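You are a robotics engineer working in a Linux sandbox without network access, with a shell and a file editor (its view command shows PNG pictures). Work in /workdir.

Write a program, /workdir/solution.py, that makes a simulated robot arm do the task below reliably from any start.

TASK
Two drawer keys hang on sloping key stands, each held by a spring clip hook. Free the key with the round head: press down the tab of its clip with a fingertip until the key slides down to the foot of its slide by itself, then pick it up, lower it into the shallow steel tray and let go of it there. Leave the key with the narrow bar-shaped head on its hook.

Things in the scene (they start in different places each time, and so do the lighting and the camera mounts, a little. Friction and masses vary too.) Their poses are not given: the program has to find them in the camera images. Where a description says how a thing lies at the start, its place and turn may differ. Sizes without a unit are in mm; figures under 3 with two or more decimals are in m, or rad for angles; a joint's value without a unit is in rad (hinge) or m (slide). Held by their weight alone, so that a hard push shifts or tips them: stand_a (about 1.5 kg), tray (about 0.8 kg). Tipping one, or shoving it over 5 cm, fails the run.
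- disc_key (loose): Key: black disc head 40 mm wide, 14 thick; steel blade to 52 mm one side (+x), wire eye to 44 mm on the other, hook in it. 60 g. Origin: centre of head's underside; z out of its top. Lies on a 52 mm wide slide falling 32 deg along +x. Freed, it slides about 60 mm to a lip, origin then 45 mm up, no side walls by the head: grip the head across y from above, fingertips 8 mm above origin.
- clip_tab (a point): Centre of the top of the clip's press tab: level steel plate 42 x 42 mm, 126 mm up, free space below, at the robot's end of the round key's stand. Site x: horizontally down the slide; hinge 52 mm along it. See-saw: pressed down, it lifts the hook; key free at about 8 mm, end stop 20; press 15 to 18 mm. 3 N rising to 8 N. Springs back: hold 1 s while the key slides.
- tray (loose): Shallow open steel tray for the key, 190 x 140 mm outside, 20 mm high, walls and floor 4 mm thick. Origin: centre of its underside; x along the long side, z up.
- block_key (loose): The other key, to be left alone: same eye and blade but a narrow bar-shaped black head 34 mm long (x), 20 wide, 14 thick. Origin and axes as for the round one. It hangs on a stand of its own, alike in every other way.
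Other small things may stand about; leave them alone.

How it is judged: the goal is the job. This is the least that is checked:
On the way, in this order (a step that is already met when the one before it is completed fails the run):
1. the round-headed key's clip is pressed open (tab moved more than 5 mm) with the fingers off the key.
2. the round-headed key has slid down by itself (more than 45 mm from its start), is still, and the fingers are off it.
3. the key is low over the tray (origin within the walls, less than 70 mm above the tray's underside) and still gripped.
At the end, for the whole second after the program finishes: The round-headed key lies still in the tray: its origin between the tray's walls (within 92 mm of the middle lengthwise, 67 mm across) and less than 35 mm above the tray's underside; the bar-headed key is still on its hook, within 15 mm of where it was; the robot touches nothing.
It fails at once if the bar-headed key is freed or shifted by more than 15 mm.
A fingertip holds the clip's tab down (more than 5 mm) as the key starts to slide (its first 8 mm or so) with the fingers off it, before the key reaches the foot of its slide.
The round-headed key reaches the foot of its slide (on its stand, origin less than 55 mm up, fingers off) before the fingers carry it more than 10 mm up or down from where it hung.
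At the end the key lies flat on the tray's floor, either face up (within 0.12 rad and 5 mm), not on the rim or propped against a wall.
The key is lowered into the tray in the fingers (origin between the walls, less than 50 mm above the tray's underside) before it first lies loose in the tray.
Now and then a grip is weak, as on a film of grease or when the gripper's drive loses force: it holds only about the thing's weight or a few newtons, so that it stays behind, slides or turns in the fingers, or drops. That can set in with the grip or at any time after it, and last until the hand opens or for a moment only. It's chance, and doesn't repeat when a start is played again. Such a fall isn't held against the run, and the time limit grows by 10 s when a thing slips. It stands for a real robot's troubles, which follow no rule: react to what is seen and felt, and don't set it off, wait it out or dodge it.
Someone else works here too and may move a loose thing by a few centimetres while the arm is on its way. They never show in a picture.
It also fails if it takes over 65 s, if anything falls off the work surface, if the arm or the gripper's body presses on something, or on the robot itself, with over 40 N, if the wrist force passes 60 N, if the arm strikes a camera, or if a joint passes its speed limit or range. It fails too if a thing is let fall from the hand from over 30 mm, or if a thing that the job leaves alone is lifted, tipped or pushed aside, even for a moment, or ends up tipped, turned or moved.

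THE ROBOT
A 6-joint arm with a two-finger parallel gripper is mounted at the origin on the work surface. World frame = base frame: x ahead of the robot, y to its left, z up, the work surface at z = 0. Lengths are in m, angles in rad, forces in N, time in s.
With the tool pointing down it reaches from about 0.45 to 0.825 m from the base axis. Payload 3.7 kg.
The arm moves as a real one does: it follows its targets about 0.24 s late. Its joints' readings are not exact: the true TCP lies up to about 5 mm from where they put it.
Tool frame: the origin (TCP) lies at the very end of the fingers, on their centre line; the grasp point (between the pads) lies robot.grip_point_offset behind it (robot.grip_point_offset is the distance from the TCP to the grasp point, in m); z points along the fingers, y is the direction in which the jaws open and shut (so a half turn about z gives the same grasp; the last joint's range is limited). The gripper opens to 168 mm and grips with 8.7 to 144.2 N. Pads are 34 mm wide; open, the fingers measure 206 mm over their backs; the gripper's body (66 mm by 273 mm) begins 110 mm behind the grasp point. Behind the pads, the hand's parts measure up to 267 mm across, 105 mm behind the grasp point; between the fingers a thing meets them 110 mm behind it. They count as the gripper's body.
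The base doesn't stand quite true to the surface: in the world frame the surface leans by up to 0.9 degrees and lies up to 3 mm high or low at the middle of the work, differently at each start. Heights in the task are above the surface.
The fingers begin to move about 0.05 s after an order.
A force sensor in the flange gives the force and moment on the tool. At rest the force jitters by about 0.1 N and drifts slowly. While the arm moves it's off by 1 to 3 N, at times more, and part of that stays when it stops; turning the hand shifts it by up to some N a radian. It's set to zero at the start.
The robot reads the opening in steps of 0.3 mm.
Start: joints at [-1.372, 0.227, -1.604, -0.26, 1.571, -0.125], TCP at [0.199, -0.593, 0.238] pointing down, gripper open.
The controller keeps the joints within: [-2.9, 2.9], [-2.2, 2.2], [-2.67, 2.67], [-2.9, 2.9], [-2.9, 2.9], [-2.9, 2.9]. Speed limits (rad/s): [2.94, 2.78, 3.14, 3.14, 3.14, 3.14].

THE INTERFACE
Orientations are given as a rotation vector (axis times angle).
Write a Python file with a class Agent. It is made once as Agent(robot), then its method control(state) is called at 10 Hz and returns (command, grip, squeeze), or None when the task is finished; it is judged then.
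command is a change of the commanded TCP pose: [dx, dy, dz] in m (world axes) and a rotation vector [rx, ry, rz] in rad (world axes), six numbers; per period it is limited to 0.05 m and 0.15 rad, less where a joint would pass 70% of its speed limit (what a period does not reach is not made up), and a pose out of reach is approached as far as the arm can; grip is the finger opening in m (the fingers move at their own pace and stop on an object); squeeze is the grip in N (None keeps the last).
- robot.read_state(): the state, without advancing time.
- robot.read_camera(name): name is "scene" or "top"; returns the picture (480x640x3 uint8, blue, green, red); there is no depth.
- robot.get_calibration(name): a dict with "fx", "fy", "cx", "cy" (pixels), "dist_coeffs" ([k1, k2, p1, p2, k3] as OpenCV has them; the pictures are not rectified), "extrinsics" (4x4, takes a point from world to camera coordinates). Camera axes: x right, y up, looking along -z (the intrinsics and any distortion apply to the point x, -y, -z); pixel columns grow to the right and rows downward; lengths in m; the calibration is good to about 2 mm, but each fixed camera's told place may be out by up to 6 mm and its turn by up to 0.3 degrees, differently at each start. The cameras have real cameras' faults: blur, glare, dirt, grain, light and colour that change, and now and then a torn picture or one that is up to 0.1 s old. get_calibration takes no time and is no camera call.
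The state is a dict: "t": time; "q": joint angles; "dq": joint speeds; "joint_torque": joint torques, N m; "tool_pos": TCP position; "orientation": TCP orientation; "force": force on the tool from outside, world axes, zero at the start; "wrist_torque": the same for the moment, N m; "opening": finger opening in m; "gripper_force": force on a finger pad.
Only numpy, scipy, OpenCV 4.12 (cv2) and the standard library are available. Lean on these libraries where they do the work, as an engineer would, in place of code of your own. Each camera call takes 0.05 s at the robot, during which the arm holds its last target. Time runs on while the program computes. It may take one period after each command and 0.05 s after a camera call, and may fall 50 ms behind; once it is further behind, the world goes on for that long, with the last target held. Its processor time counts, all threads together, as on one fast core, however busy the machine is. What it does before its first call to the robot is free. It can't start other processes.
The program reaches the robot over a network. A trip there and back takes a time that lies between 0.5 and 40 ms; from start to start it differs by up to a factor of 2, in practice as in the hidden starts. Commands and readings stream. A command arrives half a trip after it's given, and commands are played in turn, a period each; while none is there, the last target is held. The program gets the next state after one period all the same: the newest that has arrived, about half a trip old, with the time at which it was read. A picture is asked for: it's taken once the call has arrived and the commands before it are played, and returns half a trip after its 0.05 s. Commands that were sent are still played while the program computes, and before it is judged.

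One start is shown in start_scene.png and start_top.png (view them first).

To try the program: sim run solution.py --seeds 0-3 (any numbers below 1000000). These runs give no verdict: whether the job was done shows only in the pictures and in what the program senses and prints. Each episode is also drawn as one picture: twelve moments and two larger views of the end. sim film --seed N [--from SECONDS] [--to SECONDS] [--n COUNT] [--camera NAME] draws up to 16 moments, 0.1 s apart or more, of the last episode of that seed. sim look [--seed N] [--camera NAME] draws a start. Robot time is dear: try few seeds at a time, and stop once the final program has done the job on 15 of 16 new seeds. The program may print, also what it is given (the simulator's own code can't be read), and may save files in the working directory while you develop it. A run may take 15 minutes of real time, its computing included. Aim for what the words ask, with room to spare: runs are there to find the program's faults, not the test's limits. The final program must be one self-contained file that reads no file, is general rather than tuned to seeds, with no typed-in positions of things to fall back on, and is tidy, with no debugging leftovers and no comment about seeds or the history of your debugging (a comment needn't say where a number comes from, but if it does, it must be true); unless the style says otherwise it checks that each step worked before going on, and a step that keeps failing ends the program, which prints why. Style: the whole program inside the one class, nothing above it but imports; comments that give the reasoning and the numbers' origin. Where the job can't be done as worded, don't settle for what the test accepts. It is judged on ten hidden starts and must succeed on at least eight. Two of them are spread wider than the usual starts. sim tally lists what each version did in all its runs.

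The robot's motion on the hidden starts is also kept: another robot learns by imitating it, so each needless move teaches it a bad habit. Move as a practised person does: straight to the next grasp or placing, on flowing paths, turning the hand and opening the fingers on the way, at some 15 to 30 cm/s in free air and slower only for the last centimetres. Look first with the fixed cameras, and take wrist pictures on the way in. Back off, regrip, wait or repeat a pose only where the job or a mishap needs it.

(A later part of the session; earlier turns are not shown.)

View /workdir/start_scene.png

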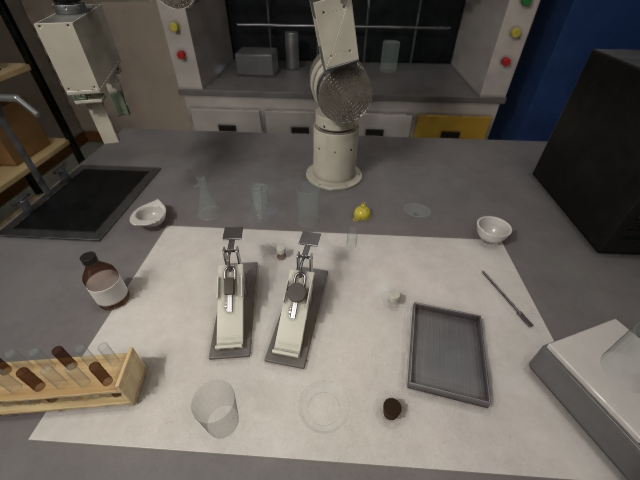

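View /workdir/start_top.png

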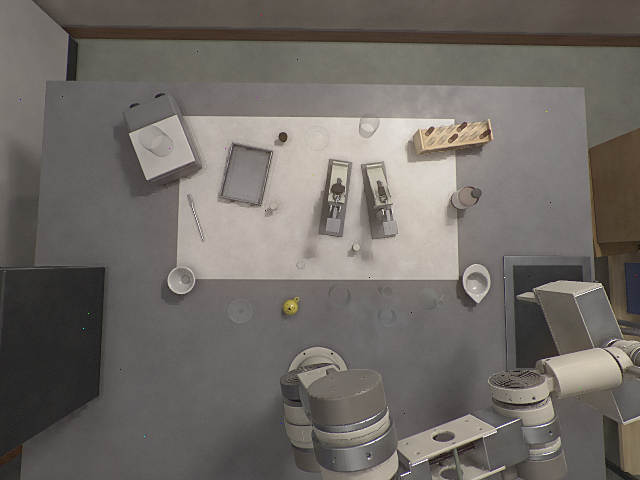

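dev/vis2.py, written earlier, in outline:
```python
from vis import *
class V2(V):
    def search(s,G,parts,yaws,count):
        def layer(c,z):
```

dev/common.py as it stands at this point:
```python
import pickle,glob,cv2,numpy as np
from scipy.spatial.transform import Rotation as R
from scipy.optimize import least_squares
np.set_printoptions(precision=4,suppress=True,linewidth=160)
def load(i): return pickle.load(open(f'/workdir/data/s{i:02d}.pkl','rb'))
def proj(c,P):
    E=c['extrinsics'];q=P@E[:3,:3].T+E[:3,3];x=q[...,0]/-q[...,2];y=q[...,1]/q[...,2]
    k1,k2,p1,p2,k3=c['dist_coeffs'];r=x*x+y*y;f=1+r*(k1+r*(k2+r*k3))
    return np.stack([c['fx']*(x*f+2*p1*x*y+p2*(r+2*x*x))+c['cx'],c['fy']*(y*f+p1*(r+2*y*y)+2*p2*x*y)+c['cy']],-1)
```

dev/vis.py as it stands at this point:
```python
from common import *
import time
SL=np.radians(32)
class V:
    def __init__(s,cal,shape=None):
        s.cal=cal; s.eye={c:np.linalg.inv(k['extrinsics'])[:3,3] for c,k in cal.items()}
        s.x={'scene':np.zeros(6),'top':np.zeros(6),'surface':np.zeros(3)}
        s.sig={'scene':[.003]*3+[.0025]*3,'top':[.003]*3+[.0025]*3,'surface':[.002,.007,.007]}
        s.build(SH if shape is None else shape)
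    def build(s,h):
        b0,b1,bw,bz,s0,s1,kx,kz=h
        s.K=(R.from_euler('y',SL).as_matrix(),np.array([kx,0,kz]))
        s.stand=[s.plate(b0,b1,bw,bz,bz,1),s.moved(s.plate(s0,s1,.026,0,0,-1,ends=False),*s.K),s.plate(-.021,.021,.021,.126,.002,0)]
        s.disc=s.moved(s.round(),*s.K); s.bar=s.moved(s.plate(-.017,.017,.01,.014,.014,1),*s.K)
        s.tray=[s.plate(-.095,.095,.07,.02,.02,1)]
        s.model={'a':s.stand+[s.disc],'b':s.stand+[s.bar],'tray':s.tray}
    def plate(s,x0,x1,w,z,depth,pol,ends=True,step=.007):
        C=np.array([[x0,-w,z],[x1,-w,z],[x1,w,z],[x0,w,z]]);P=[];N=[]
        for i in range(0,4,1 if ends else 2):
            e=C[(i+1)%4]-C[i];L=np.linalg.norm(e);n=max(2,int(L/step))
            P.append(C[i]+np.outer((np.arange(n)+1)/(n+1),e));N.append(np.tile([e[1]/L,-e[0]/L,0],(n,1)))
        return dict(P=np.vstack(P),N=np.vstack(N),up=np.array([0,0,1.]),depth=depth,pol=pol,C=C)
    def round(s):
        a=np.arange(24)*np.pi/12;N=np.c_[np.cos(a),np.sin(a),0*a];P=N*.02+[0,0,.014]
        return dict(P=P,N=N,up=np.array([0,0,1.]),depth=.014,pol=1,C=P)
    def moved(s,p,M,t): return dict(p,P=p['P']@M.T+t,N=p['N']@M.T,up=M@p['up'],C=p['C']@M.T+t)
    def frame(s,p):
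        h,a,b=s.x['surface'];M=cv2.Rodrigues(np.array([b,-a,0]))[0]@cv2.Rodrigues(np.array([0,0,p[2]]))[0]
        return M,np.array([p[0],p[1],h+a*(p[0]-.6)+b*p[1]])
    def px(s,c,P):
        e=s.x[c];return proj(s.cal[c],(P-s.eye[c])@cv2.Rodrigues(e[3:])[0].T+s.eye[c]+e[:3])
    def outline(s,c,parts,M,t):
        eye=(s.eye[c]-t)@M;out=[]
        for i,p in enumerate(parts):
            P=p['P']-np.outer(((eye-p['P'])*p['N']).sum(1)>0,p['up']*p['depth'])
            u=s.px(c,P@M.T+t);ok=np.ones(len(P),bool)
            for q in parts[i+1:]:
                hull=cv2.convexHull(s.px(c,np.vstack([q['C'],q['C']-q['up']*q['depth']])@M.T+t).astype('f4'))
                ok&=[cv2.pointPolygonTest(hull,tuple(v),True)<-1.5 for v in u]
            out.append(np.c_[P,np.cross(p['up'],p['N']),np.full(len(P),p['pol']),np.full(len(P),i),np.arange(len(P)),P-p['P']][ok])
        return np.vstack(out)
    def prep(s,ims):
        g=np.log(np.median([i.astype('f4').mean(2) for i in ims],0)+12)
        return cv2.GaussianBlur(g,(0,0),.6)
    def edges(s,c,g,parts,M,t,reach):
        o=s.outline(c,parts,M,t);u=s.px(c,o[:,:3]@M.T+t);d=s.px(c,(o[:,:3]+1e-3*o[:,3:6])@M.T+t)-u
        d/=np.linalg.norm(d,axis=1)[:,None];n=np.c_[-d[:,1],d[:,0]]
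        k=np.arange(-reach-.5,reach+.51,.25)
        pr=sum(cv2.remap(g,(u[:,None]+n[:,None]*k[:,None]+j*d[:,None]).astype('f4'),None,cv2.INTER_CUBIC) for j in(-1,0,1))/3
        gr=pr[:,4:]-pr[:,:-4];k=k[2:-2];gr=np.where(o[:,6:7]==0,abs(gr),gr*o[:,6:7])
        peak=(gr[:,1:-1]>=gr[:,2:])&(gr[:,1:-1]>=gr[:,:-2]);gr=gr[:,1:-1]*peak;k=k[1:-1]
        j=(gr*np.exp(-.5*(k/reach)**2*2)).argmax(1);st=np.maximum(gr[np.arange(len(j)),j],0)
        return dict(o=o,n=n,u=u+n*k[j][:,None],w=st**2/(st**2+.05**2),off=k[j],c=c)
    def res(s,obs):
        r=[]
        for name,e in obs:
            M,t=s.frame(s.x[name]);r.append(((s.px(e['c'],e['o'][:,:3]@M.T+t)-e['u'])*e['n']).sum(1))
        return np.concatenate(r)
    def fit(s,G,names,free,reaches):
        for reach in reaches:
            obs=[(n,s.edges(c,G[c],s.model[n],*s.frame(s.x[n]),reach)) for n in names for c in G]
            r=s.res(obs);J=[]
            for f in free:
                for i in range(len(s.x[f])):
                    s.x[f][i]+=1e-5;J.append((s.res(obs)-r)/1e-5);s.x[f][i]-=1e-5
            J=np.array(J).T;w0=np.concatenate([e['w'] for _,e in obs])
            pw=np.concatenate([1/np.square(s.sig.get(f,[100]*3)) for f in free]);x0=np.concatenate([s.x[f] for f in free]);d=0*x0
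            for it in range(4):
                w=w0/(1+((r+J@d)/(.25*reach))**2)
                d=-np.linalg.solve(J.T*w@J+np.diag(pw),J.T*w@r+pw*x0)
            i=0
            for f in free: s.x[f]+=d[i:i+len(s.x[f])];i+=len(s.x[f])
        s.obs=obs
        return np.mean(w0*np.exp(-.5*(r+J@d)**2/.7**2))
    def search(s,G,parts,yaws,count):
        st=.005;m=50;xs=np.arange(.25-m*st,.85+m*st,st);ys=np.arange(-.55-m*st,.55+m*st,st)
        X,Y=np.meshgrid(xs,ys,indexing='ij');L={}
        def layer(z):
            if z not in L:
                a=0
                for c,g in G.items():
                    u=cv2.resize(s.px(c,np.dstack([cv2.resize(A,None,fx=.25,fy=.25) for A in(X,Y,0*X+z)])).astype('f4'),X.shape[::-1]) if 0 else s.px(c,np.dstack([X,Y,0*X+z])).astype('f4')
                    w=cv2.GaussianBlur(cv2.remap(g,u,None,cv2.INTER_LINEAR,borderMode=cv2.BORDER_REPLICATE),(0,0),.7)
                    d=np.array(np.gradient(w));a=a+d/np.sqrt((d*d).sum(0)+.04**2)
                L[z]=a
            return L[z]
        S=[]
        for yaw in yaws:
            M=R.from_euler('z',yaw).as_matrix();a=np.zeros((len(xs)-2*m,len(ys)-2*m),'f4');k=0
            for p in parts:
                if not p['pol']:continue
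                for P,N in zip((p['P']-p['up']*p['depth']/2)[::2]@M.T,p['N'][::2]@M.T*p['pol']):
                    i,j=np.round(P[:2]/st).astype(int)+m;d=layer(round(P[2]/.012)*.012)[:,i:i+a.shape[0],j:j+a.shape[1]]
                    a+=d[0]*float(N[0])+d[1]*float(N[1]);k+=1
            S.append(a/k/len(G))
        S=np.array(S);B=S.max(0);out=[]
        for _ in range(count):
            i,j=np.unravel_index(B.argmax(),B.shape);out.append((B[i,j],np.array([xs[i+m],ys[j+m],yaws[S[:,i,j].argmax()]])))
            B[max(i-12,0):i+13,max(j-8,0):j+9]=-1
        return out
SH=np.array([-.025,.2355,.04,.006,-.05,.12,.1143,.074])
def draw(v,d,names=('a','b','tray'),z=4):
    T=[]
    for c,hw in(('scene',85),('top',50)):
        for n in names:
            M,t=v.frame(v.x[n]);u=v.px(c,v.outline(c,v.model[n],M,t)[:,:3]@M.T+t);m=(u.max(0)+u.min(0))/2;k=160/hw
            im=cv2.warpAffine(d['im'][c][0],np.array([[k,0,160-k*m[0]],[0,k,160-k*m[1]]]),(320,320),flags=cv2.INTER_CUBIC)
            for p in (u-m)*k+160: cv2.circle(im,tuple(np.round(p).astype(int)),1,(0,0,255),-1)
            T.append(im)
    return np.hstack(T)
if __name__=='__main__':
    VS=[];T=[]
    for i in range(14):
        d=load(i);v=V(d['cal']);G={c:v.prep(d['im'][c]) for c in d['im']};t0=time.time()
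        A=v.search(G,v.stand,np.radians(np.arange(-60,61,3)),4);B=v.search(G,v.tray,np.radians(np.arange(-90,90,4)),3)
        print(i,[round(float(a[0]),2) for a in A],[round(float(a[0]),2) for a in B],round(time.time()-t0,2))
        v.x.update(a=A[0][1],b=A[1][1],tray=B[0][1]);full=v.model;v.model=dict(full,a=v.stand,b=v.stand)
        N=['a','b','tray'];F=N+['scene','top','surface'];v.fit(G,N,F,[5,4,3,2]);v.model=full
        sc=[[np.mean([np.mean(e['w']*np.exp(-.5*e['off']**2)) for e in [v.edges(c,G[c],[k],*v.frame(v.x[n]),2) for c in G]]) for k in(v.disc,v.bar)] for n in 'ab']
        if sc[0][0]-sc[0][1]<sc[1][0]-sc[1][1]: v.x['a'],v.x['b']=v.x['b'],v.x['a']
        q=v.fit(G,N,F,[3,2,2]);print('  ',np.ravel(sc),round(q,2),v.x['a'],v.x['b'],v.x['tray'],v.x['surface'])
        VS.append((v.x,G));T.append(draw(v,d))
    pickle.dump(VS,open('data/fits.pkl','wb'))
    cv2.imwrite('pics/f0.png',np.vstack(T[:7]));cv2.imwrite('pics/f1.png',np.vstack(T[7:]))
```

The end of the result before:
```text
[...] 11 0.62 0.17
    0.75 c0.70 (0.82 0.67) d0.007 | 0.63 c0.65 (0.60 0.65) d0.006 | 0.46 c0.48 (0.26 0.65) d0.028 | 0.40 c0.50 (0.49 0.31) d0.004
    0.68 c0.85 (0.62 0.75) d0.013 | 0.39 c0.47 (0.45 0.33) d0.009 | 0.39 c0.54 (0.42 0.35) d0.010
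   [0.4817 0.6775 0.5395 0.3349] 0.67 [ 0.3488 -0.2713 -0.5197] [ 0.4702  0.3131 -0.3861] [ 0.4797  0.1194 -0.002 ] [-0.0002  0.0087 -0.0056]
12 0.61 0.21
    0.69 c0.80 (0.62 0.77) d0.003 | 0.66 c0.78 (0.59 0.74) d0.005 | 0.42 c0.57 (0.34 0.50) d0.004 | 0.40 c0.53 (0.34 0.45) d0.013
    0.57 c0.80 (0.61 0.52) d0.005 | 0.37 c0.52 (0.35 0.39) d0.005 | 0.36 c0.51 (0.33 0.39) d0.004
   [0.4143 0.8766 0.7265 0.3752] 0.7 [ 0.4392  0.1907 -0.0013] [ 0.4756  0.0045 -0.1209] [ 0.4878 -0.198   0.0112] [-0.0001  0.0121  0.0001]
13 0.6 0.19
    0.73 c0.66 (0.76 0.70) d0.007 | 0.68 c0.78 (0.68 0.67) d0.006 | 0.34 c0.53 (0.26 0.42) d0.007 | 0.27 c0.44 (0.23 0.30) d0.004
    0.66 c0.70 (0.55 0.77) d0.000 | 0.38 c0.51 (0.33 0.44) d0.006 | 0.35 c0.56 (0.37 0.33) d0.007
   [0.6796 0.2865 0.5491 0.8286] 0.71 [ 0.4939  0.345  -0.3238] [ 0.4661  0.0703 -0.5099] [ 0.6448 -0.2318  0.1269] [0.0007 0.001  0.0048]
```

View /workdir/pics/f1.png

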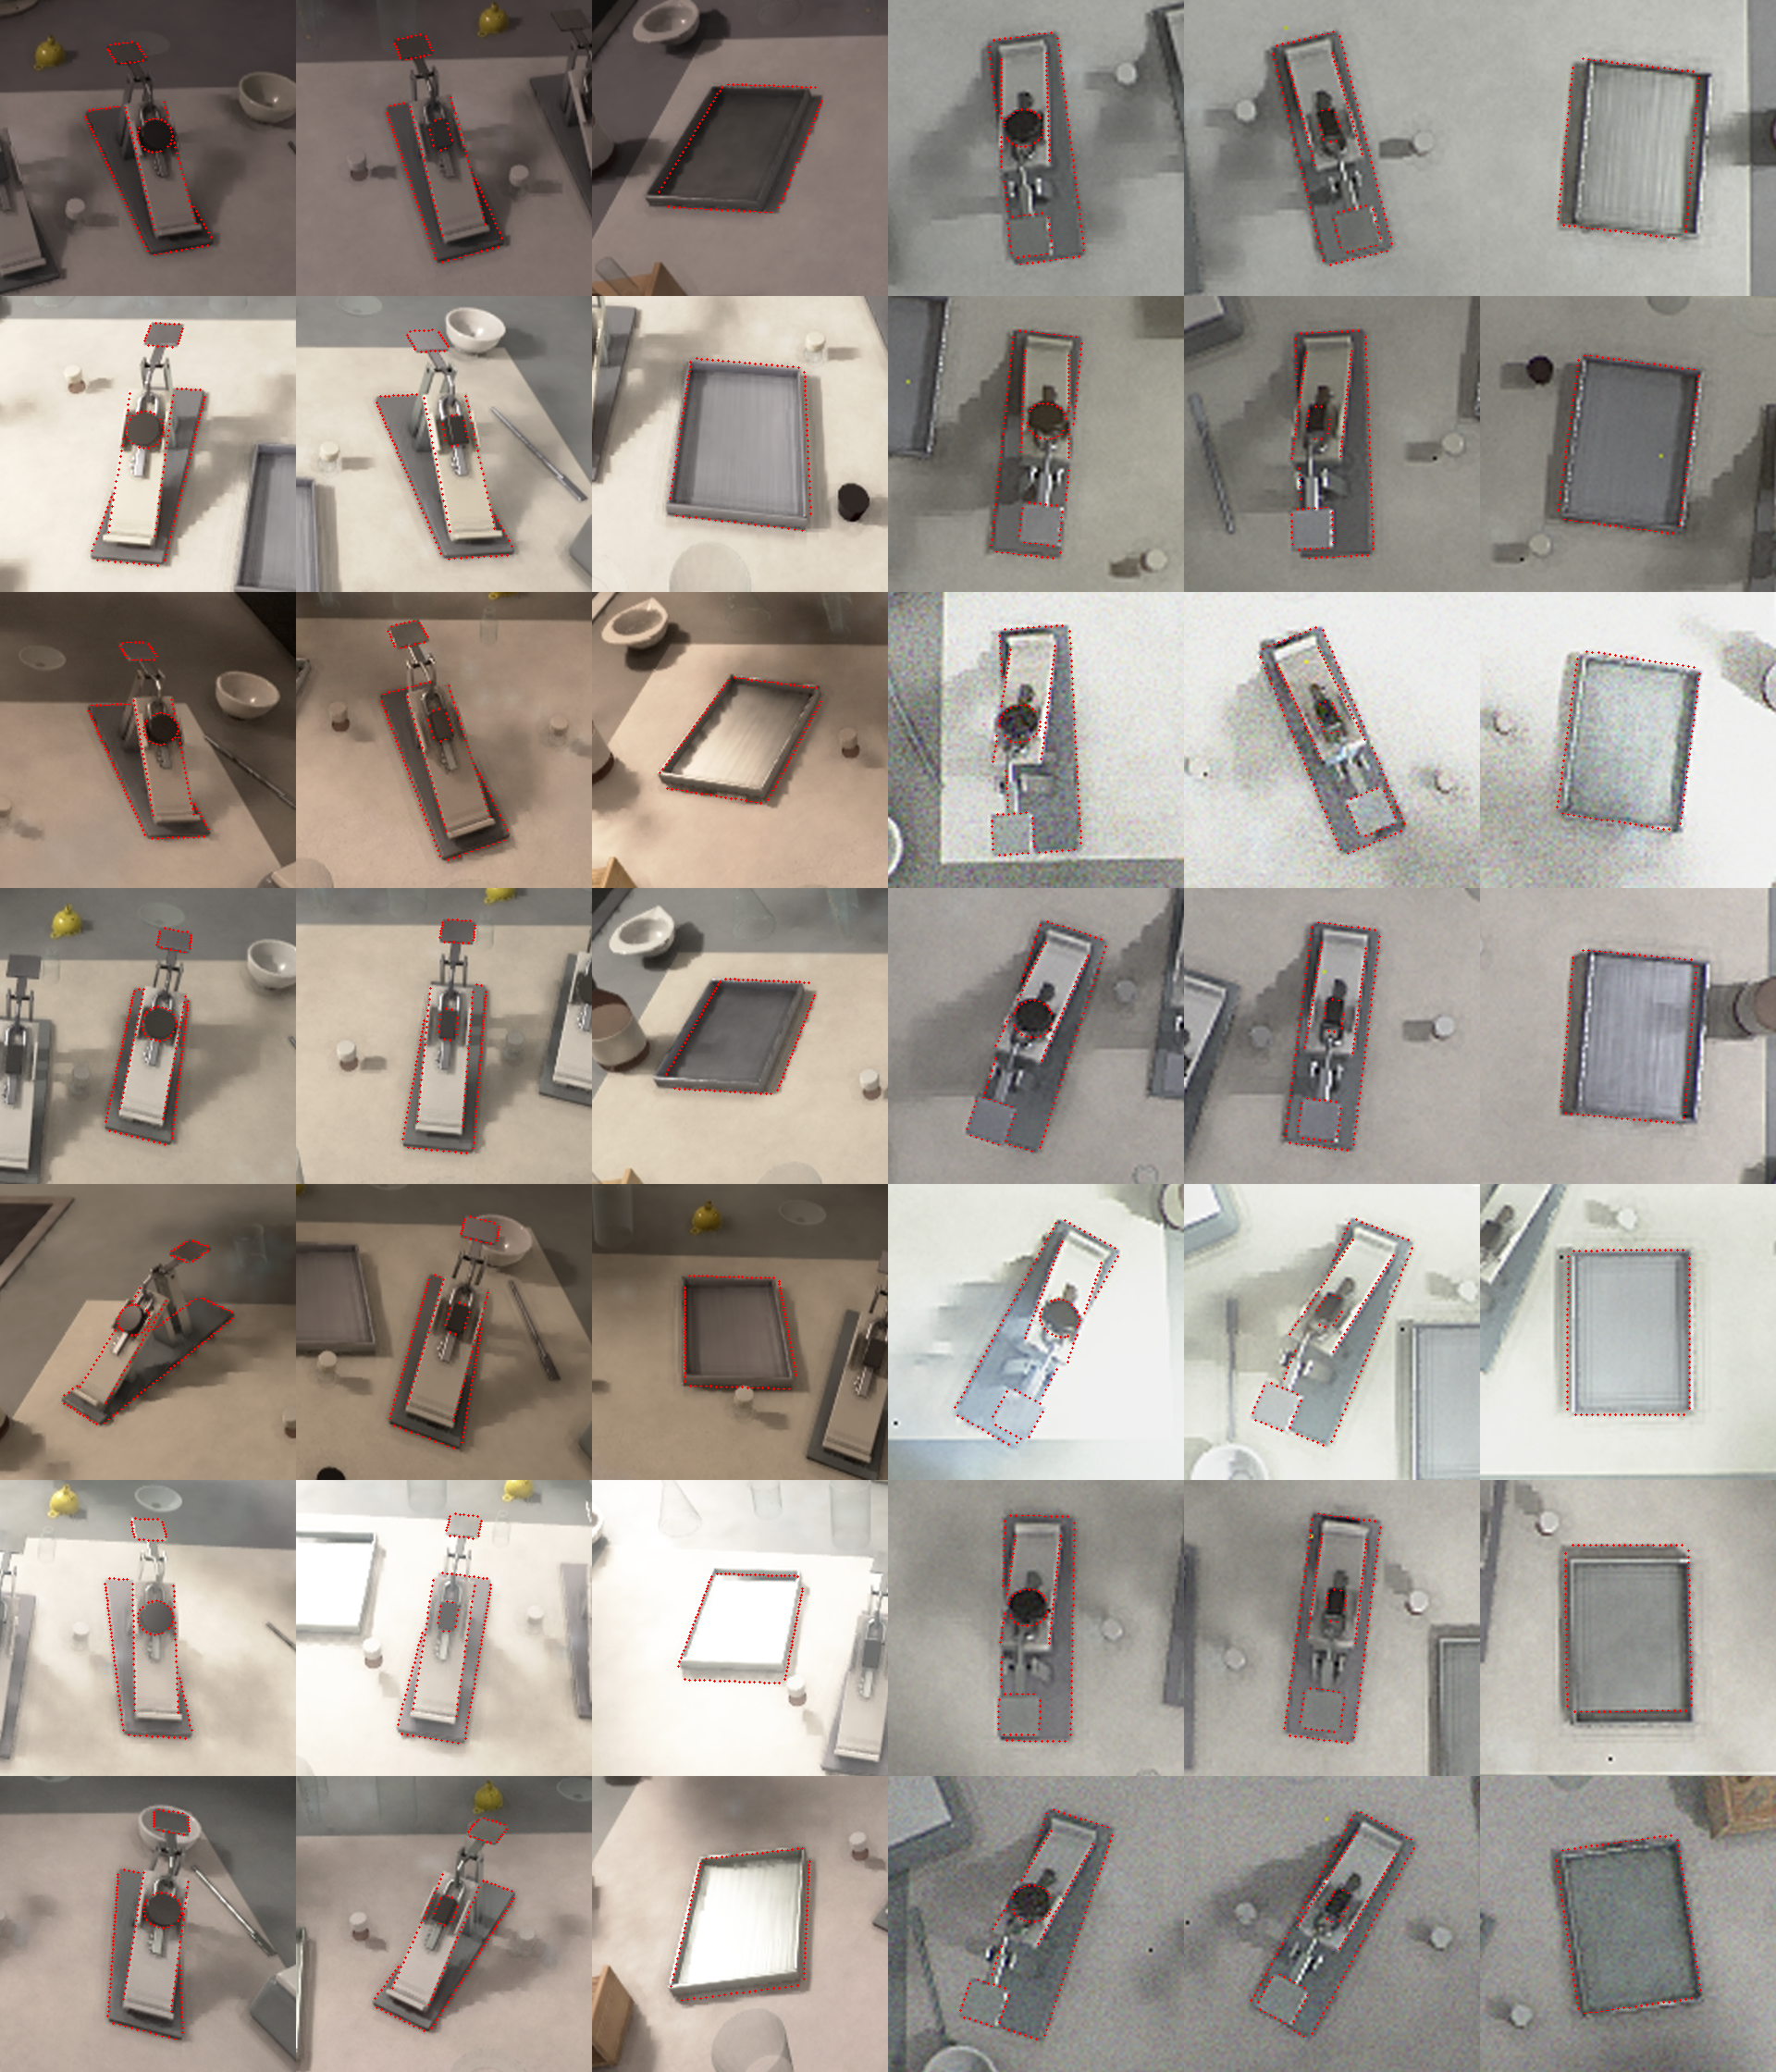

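```bash
cd /workdir; cat > dev/shape.py <<'E'
from vis2 import *
VS=pickle.load(open('data/fits.pkl','rb'));vs=[]
class W(V2):
    def build(s,h):
        b0,b1,bw,bz,kx,kz,sw,tw,dr,td=h
        s.K=(R.from_euler('y',SL).as_matrix(),np.array([kx,0,kz]))
        s.stand=[s.plate(b0,b1,bw,bz,bz,1,step=(b1-b0)/37.5),s.moved(s.plate(-.045,.12,sw,0,0,-1,ends=False),*s.K),s.plate(-tw,tw,tw,.126,td,0,step=tw/4.2)]
        r=s.round();r['P']=r['P']*[dr/.02,dr/.02,1]
        s.disc=s.moved(r,*s.K); s.bar=s.moved(s.plate(-.017,.017,.01,.014,.014,1),*s.K)
        s.model={'a':s.stand+[s.disc],'b':s.stand+[s.bar]}
h=np.array([-.025,.2355,.04,.006,.1143,.074,.026,.021,.02,.002])
for i,(x,G) in enumerate(VS):
    v=W(load(i)['cal'],h);v.x=x;vs.append((v,G))
F=['a','b','scene','top','surface']
for it in range(5):
    H=0;g=0;Q=[]
    for v,G in vs:
        v.build(h);Q.append(v.fit(G,['a','b'],F,[2,2]));obs=v.obs;r=v.res(obs);J=[]
        for k in range(len(h)):
            h2=h.copy();h2[k]+=1e-6;v.build(h2);o2=[]
            for n,e in obs:
                o=e['o'].copy()
                for row in o:
                    p=v.model[n][int(row[7])];row[:3]=p['P'][int(row[8])]-(np.abs(row[9:]).sum()>0)*p['up']*p['depth']
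                o2.append((n,dict(e,o=o)))
            J.append((v.res(o2)-r)/1e-6)
        for f in F:
            for i in range(len(v.x[f])):
                v.x[f][i]+=1e-5;J.append((v.res(obs)-r)/1e-5);v.x[f][i]-=1e-5
        J=np.array(J).T;w=np.concatenate([e['w'] for _,e in obs])/(1+(r/.6)**2);n=len(h)
        pw=np.r_[np.zeros(n),np.concatenate([1/np.square(v.sig.get(f,[100]*3)) for f in F])];x0=np.r_[h,np.concatenate([v.x[f] for f in F])]
        A=J.T*w@J+np.diag(pw);b=J.T*w@r+pw*x0;K=A[:n,n:]@np.linalg.inv(A[n:,n:]);H=H+A[:n,:n]-K@A[n:,:n];g=g+b[:n]-K@b[n:]
    h=h-1.4*np.linalg.solve(H,g);print(h*1000,np.mean(Q))
for f in F[2:]:print(f,np.mean([v.x[f] for v,_ in vs],0),np.std([v.x[f] for v,_ in vs],0))
T=[]
for c in('scene','top'):
  for n in 'ab':
    X,Y=np.meshgrid(np.arange(-.1,.16,.00025),np.arange(-.04,.04,.00025));P=np.dstack([X,Y,0*X])@v.K[0].T+v.K[1];a=0
    for v,G in vs:
        M,t=v.frame(v.x[n]);a=a+cv2.remap(G[c],v.px(c,P@M.T+t).astype('f4'),None,cv2.INTER_CUBIC)
    a=cv2.normalize(np.exp(a/14),None,0,255,cv2.NORM_MINMAX).astype('u1');a[:10,::40]=255;a[:25,::200]=255;T.append(a)
cv2.imwrite('pics/avg.png',np.vstack(T))
E
OMP_NUM_THREADS=1 python3 dev/shape.py
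```

View /workdir/pics/avg.png

```text
[-24.5957 236.7875  40.3398   5.0708 116.0059  73.8985  26.6969  20.5843  19.7088   3.6544] 0.725655994346357
[-24.5147 236.6971  40.2959   5.0602 116.2717  73.8679  26.6867  20.478   19.4539   4.154 ] 0.7417721204472326
[-24.5246 236.7452  40.3042   5.0771 116.4483  74.0098  26.6847  20.4806  19.3188   4.2388] 0.7417203808638954
[-24.532  236.7186  40.2958   5.1207 116.4862  74.103   26.6752  20.4704  19.2388   4.2868] 0.7423928883354526
[-24.5351 236.7437  40.297    5.1043 116.4977  74.1354  26.6725  20.4715  19.2246   4.3042] 0.7424125179491439
scene [-0.0006  0.0002 -0.0002  0.0003 -0.     -0.    ] [0.0016 0.0011 0.0023 0.0008 0.0011 0.0009]
top [ 0.0006 -0.0002  0.0001  0.0004 -0.0004 -0.0001] [0.0016 0.0011 0.0012 0.0007 0.0013 0.0007]
surface [-0.      0.0009  0.0061] [0.0009 0.0054 0.0063]
```

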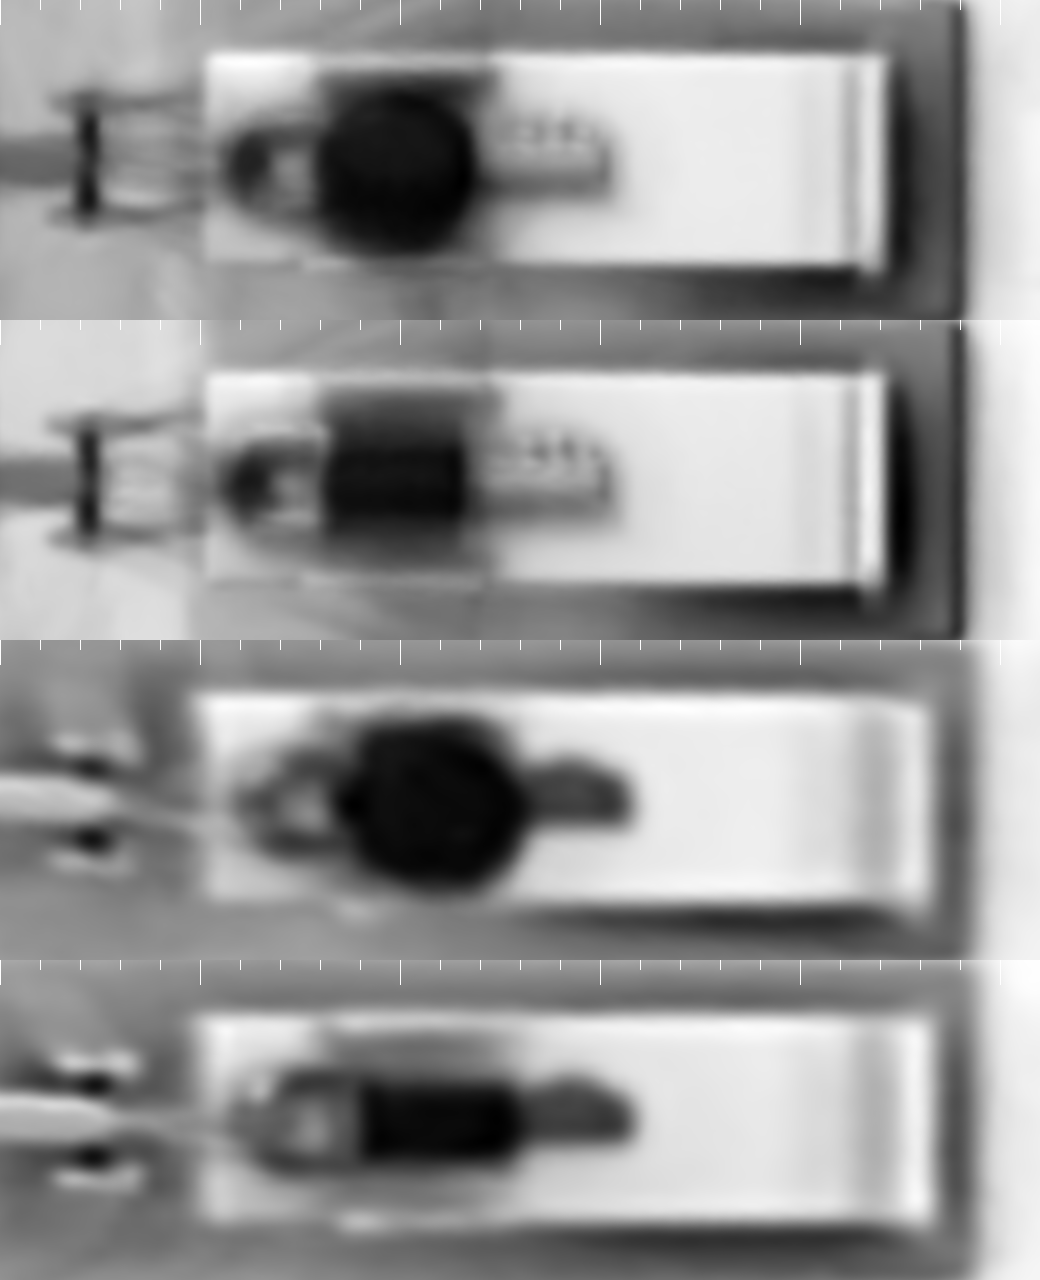

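```bash
cd /workdir; sed -i 's/g=np.log(np.median(\[i.astype(.f4.).mean(2) for i in ims\],0)+12)/g=np.median([i.astype("f4").mean(2) for i in ims],0)+12/; s/return cv2.GaussianBlur(g,(0,0),.6)/return np.log(cv2.GaussianBlur(g,(0,0),.6))/; s/gr=pr\[:,4:\]-pr\[:,:-4\]/pr=np.exp(pr);pr\/=pr.mean(1)[:,None];gr=pr[:,4:]-pr[:,:-4]/' dev/vis.py
export OMP_NUM_THREADS=1; python3 dev/vis2.py | grep '|' | cut -c1-100; python3 dev/shape.py
cat > dev/b.py <<'E'
from common import *
T=[]
for i in (2,10):
    d=load(i);T.append(np.hstack([cv2.resize(d['im']['scene'][0][220:340,50:170],None,fx=5,fy=5),cv2.resize(d['im']['top'][0][140:260,400:520],None,fx=5,fy=5)]))
cv2.imwrite('pics/b.png',np.vstack(T))
E
python3 dev/b.py
```

View /workdir/pics/b.png

```text
    0.64 c0.68 (0.59 0.68) d0.013 | 0.57 c0.66 (0.65 0.50) d0.016 | 0.34 c0.46 (0.40 0.28) d0.009 | 
    0.62 c0.85 (0.60 0.65) d0.013 | 0.36 c0.46 (0.43 0.29) d0.009 | 0.36 c0.53 (0.38 0.33) d0.006
    0.80 c0.79 (0.76 0.83) d0.013 | 0.70 c0.70 (0.60 0.80) d0.014 | 0.52 c0.49 (0.25 0.80) d0.025 | 
    0.62 c0.80 (0.54 0.70) d0.014 | 0.41 c0.52 (0.41 0.42) d0.017 | 0.41 c0.47 (0.43 0.38) d0.016
    0.68 c0.78 (0.62 0.73) d0.007 | 0.60 c0.64 (0.53 0.67) d0.007 | 0.48 c0.60 (0.46 0.50) d0.013 | 
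    0.70 c0.77 (0.60 0.80) d0.009 | 0.42 c0.55 (0.38 0.47) d0.006 | 0.36 c0.48 (0.28 0.43) d0.007
    0.71 c0.76 (0.70 0.73) d0.004 | 0.68 c0.74 (0.64 0.73) d0.003 | 0.38 c0.54 (0.25 0.52) d0.004 | 
    0.66 c0.92 (0.66 0.66) d0.011 | 0.40 c0.55 (0.36 0.43) d0.005 | 0.35 c0.53 (0.29 0.40) d0.008
    0.70 c0.83 (0.64 0.77) d0.002 | 0.65 c0.73 (0.53 0.76) d0.002 | 0.45 c0.59 (0.40 0.50) d0.005 | 
    0.72 c0.93 (0.68 0.77) d0.005 | 0.33 c0.56 (0.22 0.45) d0.003 | 0.33 c0.53 (0.30 0.36) d0.014
    0.70 c0.72 (0.63 0.78) d0.007 | 0.69 c0.70 (0.66 0.73) d0.004 | 0.48 c0.50 (0.29 0.66) d0.028 | 
    0.72 c0.91 (0.74 0.70) d0.007 | 0.40 c0.57 (0.38 0.42) d0.020 | 0.34 c0.53 (0.34 0.35) d0.012
    0.80 c0.74 (0.77 0.82) d0.005 | 0.69 c0.69 (0.63 0.75) d0.004 | 0.33 c0.51 (0.32 0.34) d0.008 | 
    0.51 c0.71 (0.63 0.39) d0.011 | 0.42 c0.52 (0.41 0.43) d0.007 | 0.40 c0.59 (0.36 0.44) d0.015
    0.73 c0.80 (0.72 0.74) d0.006 | 0.67 c0.72 (0.63 0.71) d0.008 | 0.42 c0.55 (0.32 0.52) d0.020 | 
    0.67 c0.80 (0.72 0.62) d0.004 | 0.44 c0.53 (0.39 0.50) d0.004 | 0.23 c0.49 (0.21 0.25) d0.008
    0.71 c0.74 (0.65 0.76) d0.007 | 0.70 c0.71 (0.62 0.77) d0.007 | 0.40 c0.45 (0.24 0.57) d0.026 | 
    0.65 c0.72 (0.55 0.76) d0.009 | 0.39 c0.50 (0.39 0.39) d0.010 | 0.33 c0.54 (0.34 0.33) d0.009
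    0.81 c0.83 (0.74 0.87) d0.008 | 0.70 c0.66 (0.63 0.76) d0.010 | 0.51 c0.56 (0.40 0.63) d0.008 | 
    0.76 c0.89 (0.75 0.77) d0.000 | 0.40 c0.54 (0.41 0.39) d0.004 | 0.34 c0.50 (0.35 0.33) d0.011
    0.78 c0.85 (0.76 0.79) d0.004 | 0.76 c0.72 (0.75 0.77) d0.005 | 0.50 c0.64 (0.48 0.53) d0.004 | 
    0.66 c0.81 (0.68 0.63) d0.007 | 0.36 c0.50 (0.33 0.40) d0.015 | 0.35 c0.59 (0.31 0.39) d0.013
    0.75 c0.69 (0.81 0.69) d0.007 | 0.61 c0.65 (0.59 0.64) d0.006 | 0.47 c0.48 (0.28 0.66) d0.028 | 
    0.68 c0.85 (0.63 0.73) d0.014 | 0.39 c0.54 (0.42 0.35) d0.010 | 0.38 c0.47 (0.43 0.32) d0.009
    0.68 c0.80 (0.62 0.74) d0.004 | 0.65 c0.78 (0.58 0.73) d0.005 | 0.43 c0.57 (0.34 0.53) d0.006 | 
    0.60 c0.78 (0.62 0.58) d0.006 | 0.37 c0.52 (0.35 0.39) d0.004 | 0.33 c0.51 (0.28 0.38) d0.003
    0.72 c0.66 (0.75 0.69) d0.006 | 0.66 c0.78 (0.67 0.65) d0.006 | 0.35 c0.53 (0.29 0.42) d0.006 | 
    0.64 c0.70 (0.56 0.73) d0.000 | 0.37 c0.51 (0.31 0.43) d0.007 | 0.35 c0.55 (0.37 0.33) d0.007
[-24.881  237.198   40.558    4.9191 116.2668  73.8871  26.4603  20.6014  19.8817   3.8602] 0.7219504808646501
[-24.7264 236.9566  40.5107   5.0652 116.4898  74.0496  26.4382  20.4774  19.7278   4.437 ] 0.7361625698682407
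[-24.7191 237.023   40.5151   5.0534 116.5982  74.1114  26.4358  20.4648  19.6354   4.5556] 0.7369524152065768
[-24.7051 237.0546  40.5234   5.0369 116.6358  74.1312  26.4399  20.4528  19.6088   4.6145] 0.7374822480618473
[-24.6992 237.0358  40.5218   5.059  116.6531  74.152   26.4438  20.46    19.5832   4.5653] 0.7372462454947781
scene [-0.0006  0.0001 -0.0001  0.0003 -0.     -0.    ] [0.0015 0.0011 0.0022 0.0008 0.0011 0.0009]
top [ 0.0006 -0.0001  0.0001  0.0004 -0.0004 -0.    ] [0.0015 0.0011 0.0013 0.0007 0.0014 0.0007]
surface [-0.      0.0009  0.006 ] [0.0009 0.0054 0.0063]
```

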